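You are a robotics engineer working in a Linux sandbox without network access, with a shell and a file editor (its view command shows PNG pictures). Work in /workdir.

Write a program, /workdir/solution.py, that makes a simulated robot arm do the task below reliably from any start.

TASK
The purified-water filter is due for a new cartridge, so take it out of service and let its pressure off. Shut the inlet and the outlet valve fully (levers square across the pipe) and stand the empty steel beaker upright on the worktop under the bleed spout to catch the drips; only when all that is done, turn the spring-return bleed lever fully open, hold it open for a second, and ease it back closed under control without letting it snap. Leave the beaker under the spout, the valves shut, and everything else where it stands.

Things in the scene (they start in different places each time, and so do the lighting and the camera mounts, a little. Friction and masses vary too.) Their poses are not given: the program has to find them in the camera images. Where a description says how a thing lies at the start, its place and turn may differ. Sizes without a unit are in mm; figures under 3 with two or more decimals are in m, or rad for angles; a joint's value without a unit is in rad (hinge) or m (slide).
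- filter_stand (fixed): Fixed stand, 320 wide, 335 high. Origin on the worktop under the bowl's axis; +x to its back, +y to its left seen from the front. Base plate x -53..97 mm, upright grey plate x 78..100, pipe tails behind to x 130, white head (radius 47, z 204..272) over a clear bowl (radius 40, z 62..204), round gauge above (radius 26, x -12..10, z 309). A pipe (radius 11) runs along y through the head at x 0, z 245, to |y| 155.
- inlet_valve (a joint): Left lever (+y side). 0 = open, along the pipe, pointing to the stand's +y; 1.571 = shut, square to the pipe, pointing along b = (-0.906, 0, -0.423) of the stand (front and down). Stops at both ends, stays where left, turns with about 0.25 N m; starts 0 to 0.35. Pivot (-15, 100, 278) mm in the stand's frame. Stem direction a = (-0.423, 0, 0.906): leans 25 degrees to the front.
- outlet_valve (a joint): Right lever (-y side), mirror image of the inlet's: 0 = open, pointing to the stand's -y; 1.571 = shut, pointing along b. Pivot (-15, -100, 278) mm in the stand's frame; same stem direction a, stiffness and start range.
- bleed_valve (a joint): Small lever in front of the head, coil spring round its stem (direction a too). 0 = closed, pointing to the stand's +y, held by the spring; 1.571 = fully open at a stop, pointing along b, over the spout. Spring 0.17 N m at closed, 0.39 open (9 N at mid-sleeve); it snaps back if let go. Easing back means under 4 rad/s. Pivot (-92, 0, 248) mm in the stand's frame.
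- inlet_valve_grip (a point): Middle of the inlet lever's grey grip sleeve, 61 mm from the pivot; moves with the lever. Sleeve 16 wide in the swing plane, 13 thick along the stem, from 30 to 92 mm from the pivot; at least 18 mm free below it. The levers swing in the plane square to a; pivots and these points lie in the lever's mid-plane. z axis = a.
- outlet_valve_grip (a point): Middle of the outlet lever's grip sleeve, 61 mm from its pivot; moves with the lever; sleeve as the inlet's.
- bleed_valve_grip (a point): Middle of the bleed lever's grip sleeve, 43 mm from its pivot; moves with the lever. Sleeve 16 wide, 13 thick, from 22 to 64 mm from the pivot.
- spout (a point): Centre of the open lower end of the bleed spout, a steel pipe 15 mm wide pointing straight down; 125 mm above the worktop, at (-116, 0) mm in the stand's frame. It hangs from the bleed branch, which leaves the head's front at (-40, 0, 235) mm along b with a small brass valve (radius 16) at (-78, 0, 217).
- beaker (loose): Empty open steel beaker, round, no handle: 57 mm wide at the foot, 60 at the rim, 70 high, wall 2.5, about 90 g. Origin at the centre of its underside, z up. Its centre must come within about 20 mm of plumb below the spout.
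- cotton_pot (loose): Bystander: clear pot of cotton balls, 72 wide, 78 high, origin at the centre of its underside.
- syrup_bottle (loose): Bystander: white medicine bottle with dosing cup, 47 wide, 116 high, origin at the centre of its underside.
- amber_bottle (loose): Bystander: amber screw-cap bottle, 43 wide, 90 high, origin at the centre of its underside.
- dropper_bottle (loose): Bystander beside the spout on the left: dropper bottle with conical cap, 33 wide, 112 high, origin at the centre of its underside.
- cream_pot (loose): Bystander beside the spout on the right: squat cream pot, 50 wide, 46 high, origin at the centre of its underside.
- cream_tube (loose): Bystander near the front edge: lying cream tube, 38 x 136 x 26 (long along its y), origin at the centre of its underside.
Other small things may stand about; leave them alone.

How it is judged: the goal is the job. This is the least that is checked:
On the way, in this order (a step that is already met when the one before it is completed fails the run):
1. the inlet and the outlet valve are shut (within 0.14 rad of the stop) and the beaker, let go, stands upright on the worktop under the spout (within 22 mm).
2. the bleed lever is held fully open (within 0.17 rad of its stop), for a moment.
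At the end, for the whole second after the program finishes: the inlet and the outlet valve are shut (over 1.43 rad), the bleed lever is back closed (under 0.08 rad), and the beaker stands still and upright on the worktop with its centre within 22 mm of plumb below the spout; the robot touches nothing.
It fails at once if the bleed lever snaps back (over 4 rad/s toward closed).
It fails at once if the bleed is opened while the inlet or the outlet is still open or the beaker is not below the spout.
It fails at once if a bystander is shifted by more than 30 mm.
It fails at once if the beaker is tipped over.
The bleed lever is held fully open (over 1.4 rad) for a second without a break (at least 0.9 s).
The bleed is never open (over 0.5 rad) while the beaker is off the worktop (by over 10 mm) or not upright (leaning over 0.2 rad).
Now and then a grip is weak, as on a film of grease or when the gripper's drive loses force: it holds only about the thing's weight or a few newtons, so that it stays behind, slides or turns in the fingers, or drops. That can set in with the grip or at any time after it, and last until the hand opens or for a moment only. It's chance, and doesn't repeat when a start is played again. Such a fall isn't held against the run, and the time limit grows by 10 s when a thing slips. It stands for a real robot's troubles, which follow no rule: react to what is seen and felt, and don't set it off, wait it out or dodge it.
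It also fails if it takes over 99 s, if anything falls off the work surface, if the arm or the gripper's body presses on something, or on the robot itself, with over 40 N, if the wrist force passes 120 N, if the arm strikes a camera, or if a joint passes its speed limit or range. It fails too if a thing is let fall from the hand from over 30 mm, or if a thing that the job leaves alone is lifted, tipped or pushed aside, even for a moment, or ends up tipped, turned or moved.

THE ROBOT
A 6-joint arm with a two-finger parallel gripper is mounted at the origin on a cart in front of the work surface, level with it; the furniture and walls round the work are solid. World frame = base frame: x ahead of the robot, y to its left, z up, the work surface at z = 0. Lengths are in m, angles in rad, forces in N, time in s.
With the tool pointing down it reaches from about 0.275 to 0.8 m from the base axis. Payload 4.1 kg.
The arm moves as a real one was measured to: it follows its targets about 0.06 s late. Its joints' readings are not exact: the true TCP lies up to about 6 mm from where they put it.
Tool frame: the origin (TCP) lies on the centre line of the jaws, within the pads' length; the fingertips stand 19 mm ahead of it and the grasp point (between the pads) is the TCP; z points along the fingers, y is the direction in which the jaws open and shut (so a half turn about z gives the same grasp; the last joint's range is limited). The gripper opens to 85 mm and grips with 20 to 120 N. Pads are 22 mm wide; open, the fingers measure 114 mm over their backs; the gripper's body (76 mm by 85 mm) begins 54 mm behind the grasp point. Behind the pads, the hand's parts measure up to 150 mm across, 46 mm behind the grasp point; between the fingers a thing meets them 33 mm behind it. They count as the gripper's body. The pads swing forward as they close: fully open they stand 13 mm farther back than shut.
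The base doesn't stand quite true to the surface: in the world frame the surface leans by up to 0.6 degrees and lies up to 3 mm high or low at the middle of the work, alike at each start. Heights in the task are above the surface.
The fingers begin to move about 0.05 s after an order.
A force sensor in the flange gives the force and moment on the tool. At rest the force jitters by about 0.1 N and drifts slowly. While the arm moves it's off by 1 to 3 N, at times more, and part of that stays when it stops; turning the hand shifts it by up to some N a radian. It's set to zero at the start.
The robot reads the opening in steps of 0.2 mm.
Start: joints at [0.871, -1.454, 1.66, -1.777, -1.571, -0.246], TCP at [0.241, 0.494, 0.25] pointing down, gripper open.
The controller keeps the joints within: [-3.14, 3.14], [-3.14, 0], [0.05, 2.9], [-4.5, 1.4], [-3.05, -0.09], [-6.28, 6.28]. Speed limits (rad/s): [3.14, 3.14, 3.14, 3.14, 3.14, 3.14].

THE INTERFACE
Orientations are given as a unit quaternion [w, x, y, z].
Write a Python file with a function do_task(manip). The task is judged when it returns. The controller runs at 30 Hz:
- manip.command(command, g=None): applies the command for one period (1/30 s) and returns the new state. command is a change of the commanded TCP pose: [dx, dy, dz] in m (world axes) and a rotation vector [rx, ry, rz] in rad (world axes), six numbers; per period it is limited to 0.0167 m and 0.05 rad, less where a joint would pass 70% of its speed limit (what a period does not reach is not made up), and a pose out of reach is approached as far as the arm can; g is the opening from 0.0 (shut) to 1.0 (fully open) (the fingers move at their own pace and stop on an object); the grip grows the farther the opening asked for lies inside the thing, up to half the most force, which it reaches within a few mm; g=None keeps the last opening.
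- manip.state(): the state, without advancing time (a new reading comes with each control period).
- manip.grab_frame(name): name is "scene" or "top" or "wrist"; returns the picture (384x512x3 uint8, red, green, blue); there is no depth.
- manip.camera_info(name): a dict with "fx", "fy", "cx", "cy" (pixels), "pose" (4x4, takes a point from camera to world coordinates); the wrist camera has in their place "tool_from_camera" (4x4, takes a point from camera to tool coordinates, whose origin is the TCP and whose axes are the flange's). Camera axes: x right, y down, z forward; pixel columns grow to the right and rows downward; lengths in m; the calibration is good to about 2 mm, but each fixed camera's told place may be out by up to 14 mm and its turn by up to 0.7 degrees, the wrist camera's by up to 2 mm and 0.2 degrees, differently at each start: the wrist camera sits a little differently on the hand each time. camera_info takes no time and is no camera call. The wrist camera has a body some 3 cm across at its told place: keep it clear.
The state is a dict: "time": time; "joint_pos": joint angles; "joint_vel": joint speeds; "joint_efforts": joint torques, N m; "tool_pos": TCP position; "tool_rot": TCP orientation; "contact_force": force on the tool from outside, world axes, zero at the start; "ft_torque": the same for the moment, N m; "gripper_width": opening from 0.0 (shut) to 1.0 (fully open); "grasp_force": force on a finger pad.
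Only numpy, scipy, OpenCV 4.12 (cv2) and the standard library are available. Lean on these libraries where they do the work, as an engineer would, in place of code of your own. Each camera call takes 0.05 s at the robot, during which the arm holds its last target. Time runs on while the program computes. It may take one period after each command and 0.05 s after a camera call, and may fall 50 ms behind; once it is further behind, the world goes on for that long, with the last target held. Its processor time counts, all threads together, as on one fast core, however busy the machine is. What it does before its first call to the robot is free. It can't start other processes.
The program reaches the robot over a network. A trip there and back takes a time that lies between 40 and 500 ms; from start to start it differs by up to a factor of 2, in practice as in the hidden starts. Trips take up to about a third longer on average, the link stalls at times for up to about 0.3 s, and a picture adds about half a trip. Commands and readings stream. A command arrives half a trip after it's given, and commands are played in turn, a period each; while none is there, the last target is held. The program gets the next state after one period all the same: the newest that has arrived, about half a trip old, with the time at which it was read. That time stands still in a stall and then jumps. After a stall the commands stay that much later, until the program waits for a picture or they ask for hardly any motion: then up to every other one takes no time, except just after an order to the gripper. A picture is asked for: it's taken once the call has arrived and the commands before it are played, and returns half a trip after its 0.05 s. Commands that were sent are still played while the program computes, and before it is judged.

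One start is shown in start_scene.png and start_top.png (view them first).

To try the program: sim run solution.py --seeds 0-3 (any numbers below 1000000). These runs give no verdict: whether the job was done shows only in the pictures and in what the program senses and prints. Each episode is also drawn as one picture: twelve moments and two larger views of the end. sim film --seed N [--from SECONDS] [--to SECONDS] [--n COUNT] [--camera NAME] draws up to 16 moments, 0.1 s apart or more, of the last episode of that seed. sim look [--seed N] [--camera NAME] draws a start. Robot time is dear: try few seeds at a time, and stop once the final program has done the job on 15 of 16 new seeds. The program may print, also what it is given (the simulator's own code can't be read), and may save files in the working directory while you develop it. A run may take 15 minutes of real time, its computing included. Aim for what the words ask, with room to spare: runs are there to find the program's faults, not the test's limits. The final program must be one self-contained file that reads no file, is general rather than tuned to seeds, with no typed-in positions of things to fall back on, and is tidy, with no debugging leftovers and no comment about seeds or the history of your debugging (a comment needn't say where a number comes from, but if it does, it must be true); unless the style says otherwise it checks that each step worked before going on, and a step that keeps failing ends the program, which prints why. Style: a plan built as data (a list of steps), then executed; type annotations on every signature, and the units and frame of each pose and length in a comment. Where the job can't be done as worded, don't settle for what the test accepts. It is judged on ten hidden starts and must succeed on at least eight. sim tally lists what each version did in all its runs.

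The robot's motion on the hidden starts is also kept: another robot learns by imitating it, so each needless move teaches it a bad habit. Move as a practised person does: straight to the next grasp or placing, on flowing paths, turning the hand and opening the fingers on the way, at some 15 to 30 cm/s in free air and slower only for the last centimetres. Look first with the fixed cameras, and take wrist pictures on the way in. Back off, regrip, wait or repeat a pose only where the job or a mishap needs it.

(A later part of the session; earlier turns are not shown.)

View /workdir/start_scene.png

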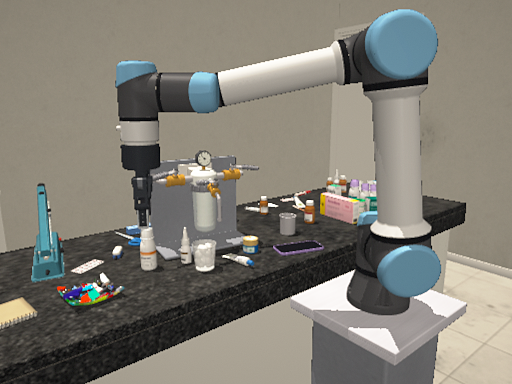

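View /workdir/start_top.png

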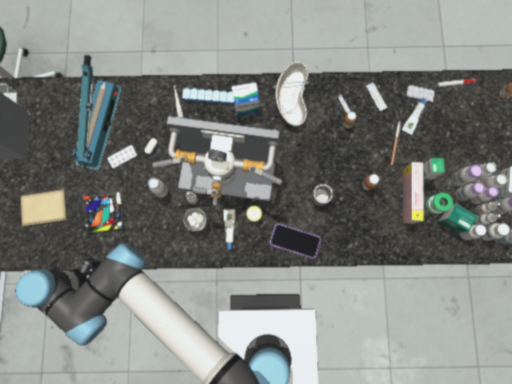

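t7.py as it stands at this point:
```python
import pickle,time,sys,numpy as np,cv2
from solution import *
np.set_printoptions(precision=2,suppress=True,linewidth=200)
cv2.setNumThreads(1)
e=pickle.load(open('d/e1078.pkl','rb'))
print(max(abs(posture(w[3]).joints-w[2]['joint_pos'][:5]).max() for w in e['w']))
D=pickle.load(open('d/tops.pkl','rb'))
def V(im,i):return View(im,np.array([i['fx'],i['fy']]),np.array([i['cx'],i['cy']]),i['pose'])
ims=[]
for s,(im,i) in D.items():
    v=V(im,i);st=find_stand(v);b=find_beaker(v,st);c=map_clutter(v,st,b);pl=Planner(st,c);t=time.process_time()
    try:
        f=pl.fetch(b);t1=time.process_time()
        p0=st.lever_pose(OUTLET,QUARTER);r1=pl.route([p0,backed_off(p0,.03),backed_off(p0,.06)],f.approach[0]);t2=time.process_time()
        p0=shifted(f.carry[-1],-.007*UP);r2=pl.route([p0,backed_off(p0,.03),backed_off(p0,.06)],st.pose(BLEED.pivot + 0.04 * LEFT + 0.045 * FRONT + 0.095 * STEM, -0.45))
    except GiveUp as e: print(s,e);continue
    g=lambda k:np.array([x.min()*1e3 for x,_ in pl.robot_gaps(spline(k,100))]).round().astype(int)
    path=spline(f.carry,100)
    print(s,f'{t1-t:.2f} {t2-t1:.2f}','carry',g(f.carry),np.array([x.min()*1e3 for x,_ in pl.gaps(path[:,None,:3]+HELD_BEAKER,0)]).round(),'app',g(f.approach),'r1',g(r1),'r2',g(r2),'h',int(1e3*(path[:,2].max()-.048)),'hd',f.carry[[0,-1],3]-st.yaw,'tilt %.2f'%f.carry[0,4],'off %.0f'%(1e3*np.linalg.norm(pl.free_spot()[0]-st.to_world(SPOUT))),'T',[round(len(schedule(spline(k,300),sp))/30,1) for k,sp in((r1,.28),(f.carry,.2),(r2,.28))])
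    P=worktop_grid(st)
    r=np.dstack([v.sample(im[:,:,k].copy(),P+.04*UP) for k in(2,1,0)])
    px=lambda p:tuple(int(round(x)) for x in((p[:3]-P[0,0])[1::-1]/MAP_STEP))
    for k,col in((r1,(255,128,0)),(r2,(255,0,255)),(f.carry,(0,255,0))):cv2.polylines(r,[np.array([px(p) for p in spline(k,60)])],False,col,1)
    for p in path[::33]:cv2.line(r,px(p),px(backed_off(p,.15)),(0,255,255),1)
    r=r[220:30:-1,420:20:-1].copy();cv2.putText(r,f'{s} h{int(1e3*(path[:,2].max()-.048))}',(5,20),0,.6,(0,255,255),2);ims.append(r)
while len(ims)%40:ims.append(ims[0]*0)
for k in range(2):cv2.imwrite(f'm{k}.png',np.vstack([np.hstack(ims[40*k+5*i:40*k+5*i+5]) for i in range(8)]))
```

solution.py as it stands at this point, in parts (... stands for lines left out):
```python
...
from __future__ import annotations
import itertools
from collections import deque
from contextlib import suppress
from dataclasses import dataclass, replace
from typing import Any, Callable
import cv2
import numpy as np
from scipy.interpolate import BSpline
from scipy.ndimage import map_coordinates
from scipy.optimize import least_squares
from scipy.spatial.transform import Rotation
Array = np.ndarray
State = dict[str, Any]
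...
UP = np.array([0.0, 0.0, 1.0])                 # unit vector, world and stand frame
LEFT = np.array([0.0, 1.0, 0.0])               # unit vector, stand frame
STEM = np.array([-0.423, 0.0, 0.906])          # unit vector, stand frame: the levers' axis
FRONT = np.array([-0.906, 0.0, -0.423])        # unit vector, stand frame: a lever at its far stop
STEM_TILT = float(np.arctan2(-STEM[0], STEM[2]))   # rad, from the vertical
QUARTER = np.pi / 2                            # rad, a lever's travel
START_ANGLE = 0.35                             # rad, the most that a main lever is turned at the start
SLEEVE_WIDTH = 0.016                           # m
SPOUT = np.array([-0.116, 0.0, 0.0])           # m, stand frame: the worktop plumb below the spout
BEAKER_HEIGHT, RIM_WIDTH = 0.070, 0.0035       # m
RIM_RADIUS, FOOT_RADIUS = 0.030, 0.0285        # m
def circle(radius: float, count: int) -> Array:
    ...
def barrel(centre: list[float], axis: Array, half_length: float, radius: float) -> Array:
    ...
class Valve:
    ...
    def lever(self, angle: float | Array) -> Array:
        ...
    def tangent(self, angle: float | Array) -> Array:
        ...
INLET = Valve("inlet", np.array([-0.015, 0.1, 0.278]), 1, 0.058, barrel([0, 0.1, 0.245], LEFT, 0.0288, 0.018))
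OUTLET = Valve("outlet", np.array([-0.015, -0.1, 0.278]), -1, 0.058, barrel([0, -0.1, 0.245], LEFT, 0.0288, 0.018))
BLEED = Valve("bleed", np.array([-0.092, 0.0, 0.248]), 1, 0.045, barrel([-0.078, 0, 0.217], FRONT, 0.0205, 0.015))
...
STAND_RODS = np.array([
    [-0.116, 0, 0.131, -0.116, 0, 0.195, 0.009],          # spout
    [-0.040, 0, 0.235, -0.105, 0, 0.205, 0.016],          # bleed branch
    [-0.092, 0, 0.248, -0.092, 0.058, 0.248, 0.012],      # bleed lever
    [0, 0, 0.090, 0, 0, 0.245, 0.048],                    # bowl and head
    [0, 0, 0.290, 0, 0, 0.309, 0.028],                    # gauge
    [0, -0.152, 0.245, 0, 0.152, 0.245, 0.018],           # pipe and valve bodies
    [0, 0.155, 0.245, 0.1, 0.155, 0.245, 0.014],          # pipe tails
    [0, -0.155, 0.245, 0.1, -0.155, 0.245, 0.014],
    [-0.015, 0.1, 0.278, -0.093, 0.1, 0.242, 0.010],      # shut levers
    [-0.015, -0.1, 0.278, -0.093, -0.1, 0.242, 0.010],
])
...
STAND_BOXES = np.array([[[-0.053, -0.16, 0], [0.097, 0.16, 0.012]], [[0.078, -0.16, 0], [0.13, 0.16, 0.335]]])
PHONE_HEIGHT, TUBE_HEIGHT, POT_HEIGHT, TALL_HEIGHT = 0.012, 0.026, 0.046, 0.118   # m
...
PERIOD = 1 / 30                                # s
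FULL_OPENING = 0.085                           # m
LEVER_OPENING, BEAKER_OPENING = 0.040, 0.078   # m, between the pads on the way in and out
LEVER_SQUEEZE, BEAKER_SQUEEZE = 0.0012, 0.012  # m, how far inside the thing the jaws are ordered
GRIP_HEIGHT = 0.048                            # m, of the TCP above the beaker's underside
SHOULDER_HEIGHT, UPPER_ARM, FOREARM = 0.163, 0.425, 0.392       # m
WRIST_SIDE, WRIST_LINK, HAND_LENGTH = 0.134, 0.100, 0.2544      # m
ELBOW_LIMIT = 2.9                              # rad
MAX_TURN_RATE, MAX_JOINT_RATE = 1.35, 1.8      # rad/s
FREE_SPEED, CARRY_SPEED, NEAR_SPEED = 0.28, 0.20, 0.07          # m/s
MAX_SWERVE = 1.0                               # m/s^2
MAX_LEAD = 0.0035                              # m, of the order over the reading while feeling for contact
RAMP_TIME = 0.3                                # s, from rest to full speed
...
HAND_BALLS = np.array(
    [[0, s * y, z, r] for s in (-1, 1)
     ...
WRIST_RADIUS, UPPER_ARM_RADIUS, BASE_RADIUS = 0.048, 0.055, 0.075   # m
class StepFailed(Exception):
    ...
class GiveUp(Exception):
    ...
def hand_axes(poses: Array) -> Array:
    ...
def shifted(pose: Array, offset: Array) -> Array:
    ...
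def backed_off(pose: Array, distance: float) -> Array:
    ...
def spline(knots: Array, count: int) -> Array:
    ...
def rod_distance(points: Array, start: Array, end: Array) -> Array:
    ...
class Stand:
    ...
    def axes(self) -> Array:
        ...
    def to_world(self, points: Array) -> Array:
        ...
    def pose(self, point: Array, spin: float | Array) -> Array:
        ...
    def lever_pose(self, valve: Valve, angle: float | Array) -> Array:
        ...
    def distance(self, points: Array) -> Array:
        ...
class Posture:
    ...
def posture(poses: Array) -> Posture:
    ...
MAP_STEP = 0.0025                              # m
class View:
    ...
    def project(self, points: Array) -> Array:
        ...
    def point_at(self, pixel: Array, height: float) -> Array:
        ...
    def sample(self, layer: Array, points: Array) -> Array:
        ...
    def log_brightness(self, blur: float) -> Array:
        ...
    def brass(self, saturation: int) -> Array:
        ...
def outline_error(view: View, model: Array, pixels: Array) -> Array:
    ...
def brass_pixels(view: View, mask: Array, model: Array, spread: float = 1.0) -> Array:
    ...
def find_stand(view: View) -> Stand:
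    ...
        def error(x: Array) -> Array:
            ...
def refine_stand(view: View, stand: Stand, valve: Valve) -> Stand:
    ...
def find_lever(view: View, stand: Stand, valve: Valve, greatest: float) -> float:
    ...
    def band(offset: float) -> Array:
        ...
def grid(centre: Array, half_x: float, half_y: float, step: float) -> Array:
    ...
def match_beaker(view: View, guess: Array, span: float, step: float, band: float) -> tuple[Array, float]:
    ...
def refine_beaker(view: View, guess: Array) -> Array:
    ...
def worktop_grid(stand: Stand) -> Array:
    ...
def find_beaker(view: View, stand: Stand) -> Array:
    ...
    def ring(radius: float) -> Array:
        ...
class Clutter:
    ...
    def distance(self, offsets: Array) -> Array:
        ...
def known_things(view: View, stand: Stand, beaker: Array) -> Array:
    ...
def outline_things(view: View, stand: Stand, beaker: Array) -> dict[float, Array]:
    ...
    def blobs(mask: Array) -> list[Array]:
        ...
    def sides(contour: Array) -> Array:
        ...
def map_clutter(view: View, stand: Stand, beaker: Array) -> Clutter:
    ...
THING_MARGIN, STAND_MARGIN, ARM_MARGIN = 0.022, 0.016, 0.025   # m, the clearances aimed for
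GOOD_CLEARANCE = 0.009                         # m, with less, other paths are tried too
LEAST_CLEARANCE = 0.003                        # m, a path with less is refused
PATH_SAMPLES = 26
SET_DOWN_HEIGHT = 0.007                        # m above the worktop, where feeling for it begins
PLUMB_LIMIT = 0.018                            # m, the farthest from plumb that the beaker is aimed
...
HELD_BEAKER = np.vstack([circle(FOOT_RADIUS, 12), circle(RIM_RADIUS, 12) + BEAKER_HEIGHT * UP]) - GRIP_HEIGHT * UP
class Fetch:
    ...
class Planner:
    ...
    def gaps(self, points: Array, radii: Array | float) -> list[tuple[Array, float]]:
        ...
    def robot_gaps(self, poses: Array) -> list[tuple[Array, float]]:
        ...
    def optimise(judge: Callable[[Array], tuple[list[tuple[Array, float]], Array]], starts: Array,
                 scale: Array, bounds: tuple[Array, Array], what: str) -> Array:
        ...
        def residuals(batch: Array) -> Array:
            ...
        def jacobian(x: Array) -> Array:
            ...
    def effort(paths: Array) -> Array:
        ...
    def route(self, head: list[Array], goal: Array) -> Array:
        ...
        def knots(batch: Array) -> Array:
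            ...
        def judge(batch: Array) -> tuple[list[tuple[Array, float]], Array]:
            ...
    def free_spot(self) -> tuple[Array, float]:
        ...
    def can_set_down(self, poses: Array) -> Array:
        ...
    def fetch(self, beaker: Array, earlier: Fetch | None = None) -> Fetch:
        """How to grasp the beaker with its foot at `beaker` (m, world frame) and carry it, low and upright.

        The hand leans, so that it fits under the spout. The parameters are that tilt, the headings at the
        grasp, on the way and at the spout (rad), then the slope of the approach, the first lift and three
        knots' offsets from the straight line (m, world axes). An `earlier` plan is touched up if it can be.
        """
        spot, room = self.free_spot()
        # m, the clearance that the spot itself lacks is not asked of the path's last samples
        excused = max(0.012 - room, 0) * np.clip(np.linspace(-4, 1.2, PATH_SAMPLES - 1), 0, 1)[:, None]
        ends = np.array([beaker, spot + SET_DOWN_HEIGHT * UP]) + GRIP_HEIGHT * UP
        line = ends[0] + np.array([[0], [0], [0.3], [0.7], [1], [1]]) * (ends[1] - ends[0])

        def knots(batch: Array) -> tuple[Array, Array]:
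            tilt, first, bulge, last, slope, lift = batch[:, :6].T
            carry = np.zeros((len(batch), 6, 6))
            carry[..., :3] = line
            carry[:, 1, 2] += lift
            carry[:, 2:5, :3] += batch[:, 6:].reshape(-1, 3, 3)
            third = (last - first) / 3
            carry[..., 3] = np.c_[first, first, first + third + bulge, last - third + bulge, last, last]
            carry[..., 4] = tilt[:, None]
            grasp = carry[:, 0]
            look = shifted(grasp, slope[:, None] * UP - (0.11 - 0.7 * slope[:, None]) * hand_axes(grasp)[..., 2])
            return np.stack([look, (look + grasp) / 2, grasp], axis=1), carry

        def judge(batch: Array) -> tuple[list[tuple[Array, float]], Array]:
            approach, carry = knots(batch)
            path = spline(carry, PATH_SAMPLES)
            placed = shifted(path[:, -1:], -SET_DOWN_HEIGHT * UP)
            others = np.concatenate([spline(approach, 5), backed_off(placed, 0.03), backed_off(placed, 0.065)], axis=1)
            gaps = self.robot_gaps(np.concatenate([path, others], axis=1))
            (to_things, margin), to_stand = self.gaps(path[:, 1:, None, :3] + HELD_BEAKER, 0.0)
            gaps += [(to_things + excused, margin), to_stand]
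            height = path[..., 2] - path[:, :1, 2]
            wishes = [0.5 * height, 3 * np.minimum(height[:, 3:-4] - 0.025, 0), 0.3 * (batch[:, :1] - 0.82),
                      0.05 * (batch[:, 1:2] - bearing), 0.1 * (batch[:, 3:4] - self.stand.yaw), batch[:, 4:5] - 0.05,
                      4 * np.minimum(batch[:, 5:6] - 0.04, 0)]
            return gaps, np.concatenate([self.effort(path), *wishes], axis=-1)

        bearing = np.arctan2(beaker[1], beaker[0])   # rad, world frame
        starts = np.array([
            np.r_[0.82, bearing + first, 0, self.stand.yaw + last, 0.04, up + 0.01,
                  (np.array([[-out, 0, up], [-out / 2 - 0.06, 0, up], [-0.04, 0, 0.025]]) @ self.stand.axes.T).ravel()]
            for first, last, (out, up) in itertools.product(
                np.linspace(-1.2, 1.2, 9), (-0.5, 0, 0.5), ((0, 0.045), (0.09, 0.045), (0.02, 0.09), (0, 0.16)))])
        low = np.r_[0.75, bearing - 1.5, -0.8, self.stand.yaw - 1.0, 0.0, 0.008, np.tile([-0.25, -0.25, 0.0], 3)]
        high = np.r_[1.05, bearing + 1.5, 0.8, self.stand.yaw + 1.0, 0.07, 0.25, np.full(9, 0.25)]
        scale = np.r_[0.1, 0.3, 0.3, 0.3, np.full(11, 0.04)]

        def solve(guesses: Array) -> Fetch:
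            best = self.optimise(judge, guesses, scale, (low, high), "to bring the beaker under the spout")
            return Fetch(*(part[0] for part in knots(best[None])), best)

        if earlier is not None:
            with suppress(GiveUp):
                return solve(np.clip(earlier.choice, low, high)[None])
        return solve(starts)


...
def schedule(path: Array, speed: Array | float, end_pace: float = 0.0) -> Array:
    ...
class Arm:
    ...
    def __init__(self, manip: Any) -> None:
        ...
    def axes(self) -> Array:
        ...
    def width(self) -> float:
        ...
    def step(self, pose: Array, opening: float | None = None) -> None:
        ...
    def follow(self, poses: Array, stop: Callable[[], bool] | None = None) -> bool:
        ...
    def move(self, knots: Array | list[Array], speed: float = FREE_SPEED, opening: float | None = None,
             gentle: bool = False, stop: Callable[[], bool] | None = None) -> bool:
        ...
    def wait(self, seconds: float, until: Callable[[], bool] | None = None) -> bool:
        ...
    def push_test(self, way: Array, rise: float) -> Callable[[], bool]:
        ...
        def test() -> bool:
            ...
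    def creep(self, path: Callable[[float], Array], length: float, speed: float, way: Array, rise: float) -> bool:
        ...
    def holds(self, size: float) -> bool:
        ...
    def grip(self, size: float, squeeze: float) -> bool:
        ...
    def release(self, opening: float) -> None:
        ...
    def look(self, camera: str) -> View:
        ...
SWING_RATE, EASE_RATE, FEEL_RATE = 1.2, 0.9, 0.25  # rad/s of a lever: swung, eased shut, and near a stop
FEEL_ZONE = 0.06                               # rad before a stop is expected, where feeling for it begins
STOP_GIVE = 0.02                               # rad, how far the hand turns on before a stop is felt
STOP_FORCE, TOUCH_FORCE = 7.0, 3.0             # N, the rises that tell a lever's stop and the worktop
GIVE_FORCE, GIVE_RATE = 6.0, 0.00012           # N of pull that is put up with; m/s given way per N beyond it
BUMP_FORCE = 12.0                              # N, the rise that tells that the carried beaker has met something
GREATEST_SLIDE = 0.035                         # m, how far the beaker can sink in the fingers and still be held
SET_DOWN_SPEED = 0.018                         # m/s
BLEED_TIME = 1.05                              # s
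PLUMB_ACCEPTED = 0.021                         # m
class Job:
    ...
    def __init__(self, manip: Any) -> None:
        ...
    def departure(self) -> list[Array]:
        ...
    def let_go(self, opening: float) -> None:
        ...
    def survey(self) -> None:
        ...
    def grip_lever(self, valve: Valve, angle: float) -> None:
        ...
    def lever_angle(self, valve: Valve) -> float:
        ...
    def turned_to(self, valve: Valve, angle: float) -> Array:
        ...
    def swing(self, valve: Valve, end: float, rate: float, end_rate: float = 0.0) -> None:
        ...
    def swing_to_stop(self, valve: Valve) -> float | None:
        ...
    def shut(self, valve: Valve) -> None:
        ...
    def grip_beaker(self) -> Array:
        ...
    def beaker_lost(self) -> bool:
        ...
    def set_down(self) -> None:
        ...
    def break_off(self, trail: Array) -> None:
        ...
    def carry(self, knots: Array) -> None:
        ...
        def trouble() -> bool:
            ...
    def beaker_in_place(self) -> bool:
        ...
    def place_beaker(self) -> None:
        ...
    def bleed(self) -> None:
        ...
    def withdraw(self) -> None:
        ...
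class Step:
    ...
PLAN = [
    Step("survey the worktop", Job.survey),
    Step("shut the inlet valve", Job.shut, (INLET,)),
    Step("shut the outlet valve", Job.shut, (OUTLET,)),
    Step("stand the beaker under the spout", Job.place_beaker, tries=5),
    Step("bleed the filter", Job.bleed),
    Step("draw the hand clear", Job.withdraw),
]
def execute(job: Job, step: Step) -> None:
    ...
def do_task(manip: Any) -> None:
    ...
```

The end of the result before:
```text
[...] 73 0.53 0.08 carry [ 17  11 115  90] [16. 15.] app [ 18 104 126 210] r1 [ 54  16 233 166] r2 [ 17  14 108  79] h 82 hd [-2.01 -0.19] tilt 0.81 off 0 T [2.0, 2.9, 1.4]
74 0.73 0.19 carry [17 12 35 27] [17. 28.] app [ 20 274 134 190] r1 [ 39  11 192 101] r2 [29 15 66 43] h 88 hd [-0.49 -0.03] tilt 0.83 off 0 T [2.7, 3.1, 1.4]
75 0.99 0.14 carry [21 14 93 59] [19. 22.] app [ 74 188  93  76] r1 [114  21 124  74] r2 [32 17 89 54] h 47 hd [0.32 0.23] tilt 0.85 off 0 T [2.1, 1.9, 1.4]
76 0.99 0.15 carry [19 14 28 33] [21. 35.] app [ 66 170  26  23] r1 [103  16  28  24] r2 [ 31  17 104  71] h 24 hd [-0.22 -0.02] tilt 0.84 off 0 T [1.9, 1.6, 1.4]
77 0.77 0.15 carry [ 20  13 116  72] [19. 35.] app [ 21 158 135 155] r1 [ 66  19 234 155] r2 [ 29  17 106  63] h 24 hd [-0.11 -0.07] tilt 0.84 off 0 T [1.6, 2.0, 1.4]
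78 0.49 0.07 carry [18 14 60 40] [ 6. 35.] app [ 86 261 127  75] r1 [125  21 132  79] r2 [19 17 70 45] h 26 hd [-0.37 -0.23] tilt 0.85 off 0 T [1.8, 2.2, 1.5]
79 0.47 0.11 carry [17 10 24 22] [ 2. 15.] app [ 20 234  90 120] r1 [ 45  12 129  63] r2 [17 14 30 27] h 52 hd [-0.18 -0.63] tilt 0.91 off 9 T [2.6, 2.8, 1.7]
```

```bash
cd /workdir; python - <<'E'
s=open('solution.py').read()
a="gaps += [(to_things + excused, margin), to_stand]"
assert a in s
s=s.replace(a,"gaps += [(to_things + excused, margin + excused), to_stand]")
s=s.replace("# m, the clearance that the spot itself lacks is not asked of the path's last samples","# m; the clearance that the spot itself lacks is still aimed for, but does not disqualify a path")
open('solution.py','w').write(s)
E
sed -i 's/for s,(im,i) in D.items():/for s,(im,i) in [(k,D[k]) for k in (6,7,13,44,56,57,65,79)]:/; $d' t7.py; OMP_NUM_THREADS=1 python t7.py | cut -c1-150; sim run solution.py --seeds 1000-1003
```

```text
0.0016070124652900475
6 0.46 0.13 carry [17 11 22 21] [ 2. 16.] app [ 41 165 103 110] r1 [ 58  12 147  70] r2 [ 22  15 102  61] h 61 hd [0.43 0.38] tilt 0.81 off 1 T [2.6, 
7 0.79 0.08 carry [11 13 34 44] [ 1. 30.] app [ 19 135  71  52] r1 [47 18 84 52] r2 [12 16 41 40] h 24 hd [0.45 0.18] tilt 0.93 off 18 T [1.9, 1.6, 1.
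13 4.03 0.24 carry [ 10   6 103  61] [-1.  7.] app [ 10  96 105 143] r1 [ 59  12 187 107] r2 [27  9 89 54] h 156 hd [ 0.36 -0.08] tilt 0.80 off 5 T [2
44 0.78 0.19 carry [ 17  13 126  75] [ 7. 14.] app [ 21 111 157 165] r1 [ 71  13 229 127] r2 [ 10  18 112  66] h 76 hd [0.45 0.68] tilt 0.90 off 18 T 
56 0.88 0.08 carry [19 12 25 22] [ 7. 11.] app [ 64 145  45  32] r1 [75 11 45 33] r2 [27 17 71 46] h 49 hd [0.64 0.19] tilt 0.85 off 0 T [2.2, 2.4, 1.
57 0.68 0.14 carry [19 12 65 42] [6. 9.] app [19 53 93 84] r1 [ 76  13 140  84] r2 [23 16 38 29] h 75 hd [-0.55  0.28] tilt 0.85 off 1 T [1.4, 1.9, 1.
65 0.47 0.08 carry [21 12 24 22] [ 4. 13.] app [ 71 197  78  49] r1 [91 18 76 48] r2 [32 15 41 30] h 59 hd [0.64 0.38] tilt 0.82 off 0 T [2.2, 2.3, 1.
79 0.57 0.10 carry [17 10 24 22] [ 2. 10.] app [ 20 234  90 119] r1 [ 45  12 129  63] r2 [17 14 30 27] h 57 hd [-0.18 -0.62] tilt 0.91 off 9 T [2.6, 2
seed 1000: ran (32.87 s, 0.38 s of it while the program computed)
  peaks (forces smoothed over 0.04 s; joint_speed as a share of its limit): {'wrist_N': 38.01, 'joint_speed': 0.56}
  printed:
    Done: both valves are shut, the beaker is under the spout and the filter is bled.
seed 1001: ran (34.88 s, 0.88 s of it while the program computed)
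  peaks (forces smoothed over 0.04 s; joint_speed as a share of its limit): {'wrist_N': 34.66, 'joint_speed': 0.57}
  printed:
    The beaker is not held firmly or has met something: setting it down.
    Done: both valves are shut, the beaker is under the spout and the filter is bled.
seed 1002: ran (30.09 s, 0.93 s of it while the program computed)
  peaks (forces smoothed over 0.04 s; joint_speed as a share of its limit): {'wrist_N': 26.96, 'joint_speed': 0.57}
  printed:
    Done: both valves are shut, the beaker is under the spout and the filter is bled.
seed 1003: ran (32.6 s, 0.89 s of it while the program computed)
  peaks (forces smoothed over 0.04 s; joint_speed as a share of its limit): {'wrist_N': 33.48, 'joint_speed': 0.56}
  printed:
    Done: both valves are shut, the beaker is under the spout and the filter is bled.
seed 1000 drawn, picture: /workdir/pics/film_27_1000.png
seed 1001 drawn, picture: /workdir/pics/film_27_1001.png
seed 1002 drawn, picture: /workdir/pics/film_27_1002.png
seed 1003 drawn, picture: /workdir/pics/film_27_1003.png
4 run
```

View /workdir/pics/film_27_1001.png

```bash
cd /workdir; sim film --seed 1001 --from 16 --to 25 --n 16 --camera wrist; cat > t12.py <<'E'
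import pickle,sys
from solution import *
np.set_printoptions(precision=0,suppress=True,linewidth=220)
D=pickle.load(open('d/tops.pkl','rb'))
for s in (6,13,79):
    im,i=D[s];v=View(im,np.array([i['fx'],i['fy']]),np.array([i['cx'],i['cy']]),i['pose'])
    st=find_stand(v);b=find_beaker(v,st);pl=Planner(st,map_clutter(v,st,b));f=pl.fetch(b);p=spline(f.carry,101)
    g=pl.gaps(p[:,None,:3]+HELD_BEAKER,0);print(s,pl.free_spot()[1]);print(' things',g[0][0].min(1)[72:]*1e3);print(' z     ',(p[72:,2]-.048)*1e3);print(' dist  ',np.linalg.norm(p[72:,:2]-p[-1,:2],axis=1)*1e3)
E
python t12.py
```

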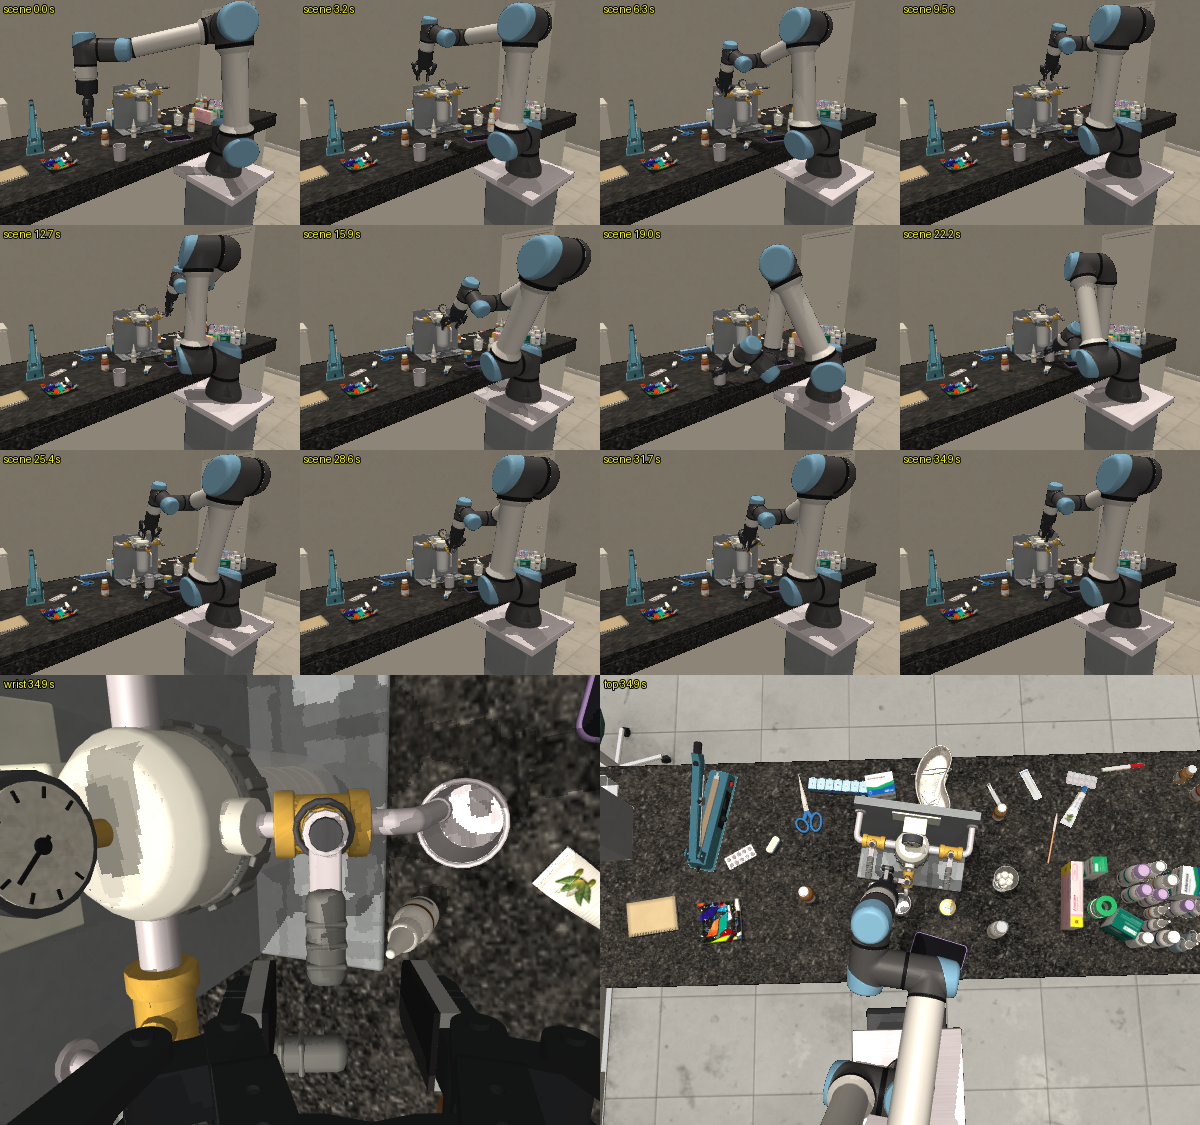

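```text
picture: /workdir/pics/part_3_1001.png
6 0.00609140658378601
 things [32. 29. 27. 25. 24. 22. 21. 19. 19. 19. 18. 17. 18. 20. 23. 24. 25. 26. 29. 33. 32. 29. 25. 21. 17. 12.  7.  2.  7.]
 z      [59. 59. 60. 61. 61. 61. 62. 62. 62. 61. 61. 60. 59. 58. 57. 56. 54. 52. 49. 47. 44. 41. 37. 33. 29. 24. 19. 13.  7.]
 dist   [157. 152. 147. 141. 136. 130. 125. 120. 114. 109. 103.  98.  93.  87.  82.  76.  70.  65.  59.  54.  48.  42.  36.  30.  24.  18.  12.   6.   0.]
13 0.006088124603033065
 things [21. 21. 22. 23. 23. 23. 24. 24. 25. 25. 24. 24. 24. 24. 25. 25. 26. 25. 21. 16. 12.  8.  4.  0.  1. -1.  1.  4.  8.]
 z      [116. 113. 110. 106. 103.  99.  95.  91.  87.  83.  79.  75.  71.  67.  63.  59.  55.  51.  47.  42.  38.  34.  30.  26.  22.  18.  14.  11.   7.]
 dist   [84. 82. 80. 78. 75. 73. 71. 69. 67. 64. 62. 60. 57. 55. 52. 49. 46. 43. 40. 37. 34. 30. 27. 23. 19. 14. 10.  5.  0.]
79 0.006099207341670989
 things [25. 26. 27. 28. 29. 30. 30. 32. 34. 36. 39. 41. 43. 43. 42. 40. 39. 37. 35. 32. 30. 27. 23. 19. 15. 11.  6.  2.  7.]
 z      [55. 55. 56. 56. 57. 57. 57. 57. 57. 57. 57. 56. 56. 55. 54. 52. 51. 49. 47. 44. 42. 39. 35. 31. 27. 23. 18. 13.  7.]
 dist   [129. 125. 120. 115. 111. 106. 102.  97.  93.  88.  84.  80.  75.  71.  66.  62.  57.  53.  49.  44.  39.  35.  30.  25.  21.  16.  11.   5.   0.]
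```

View /workdir/pics/part_3_1001.png

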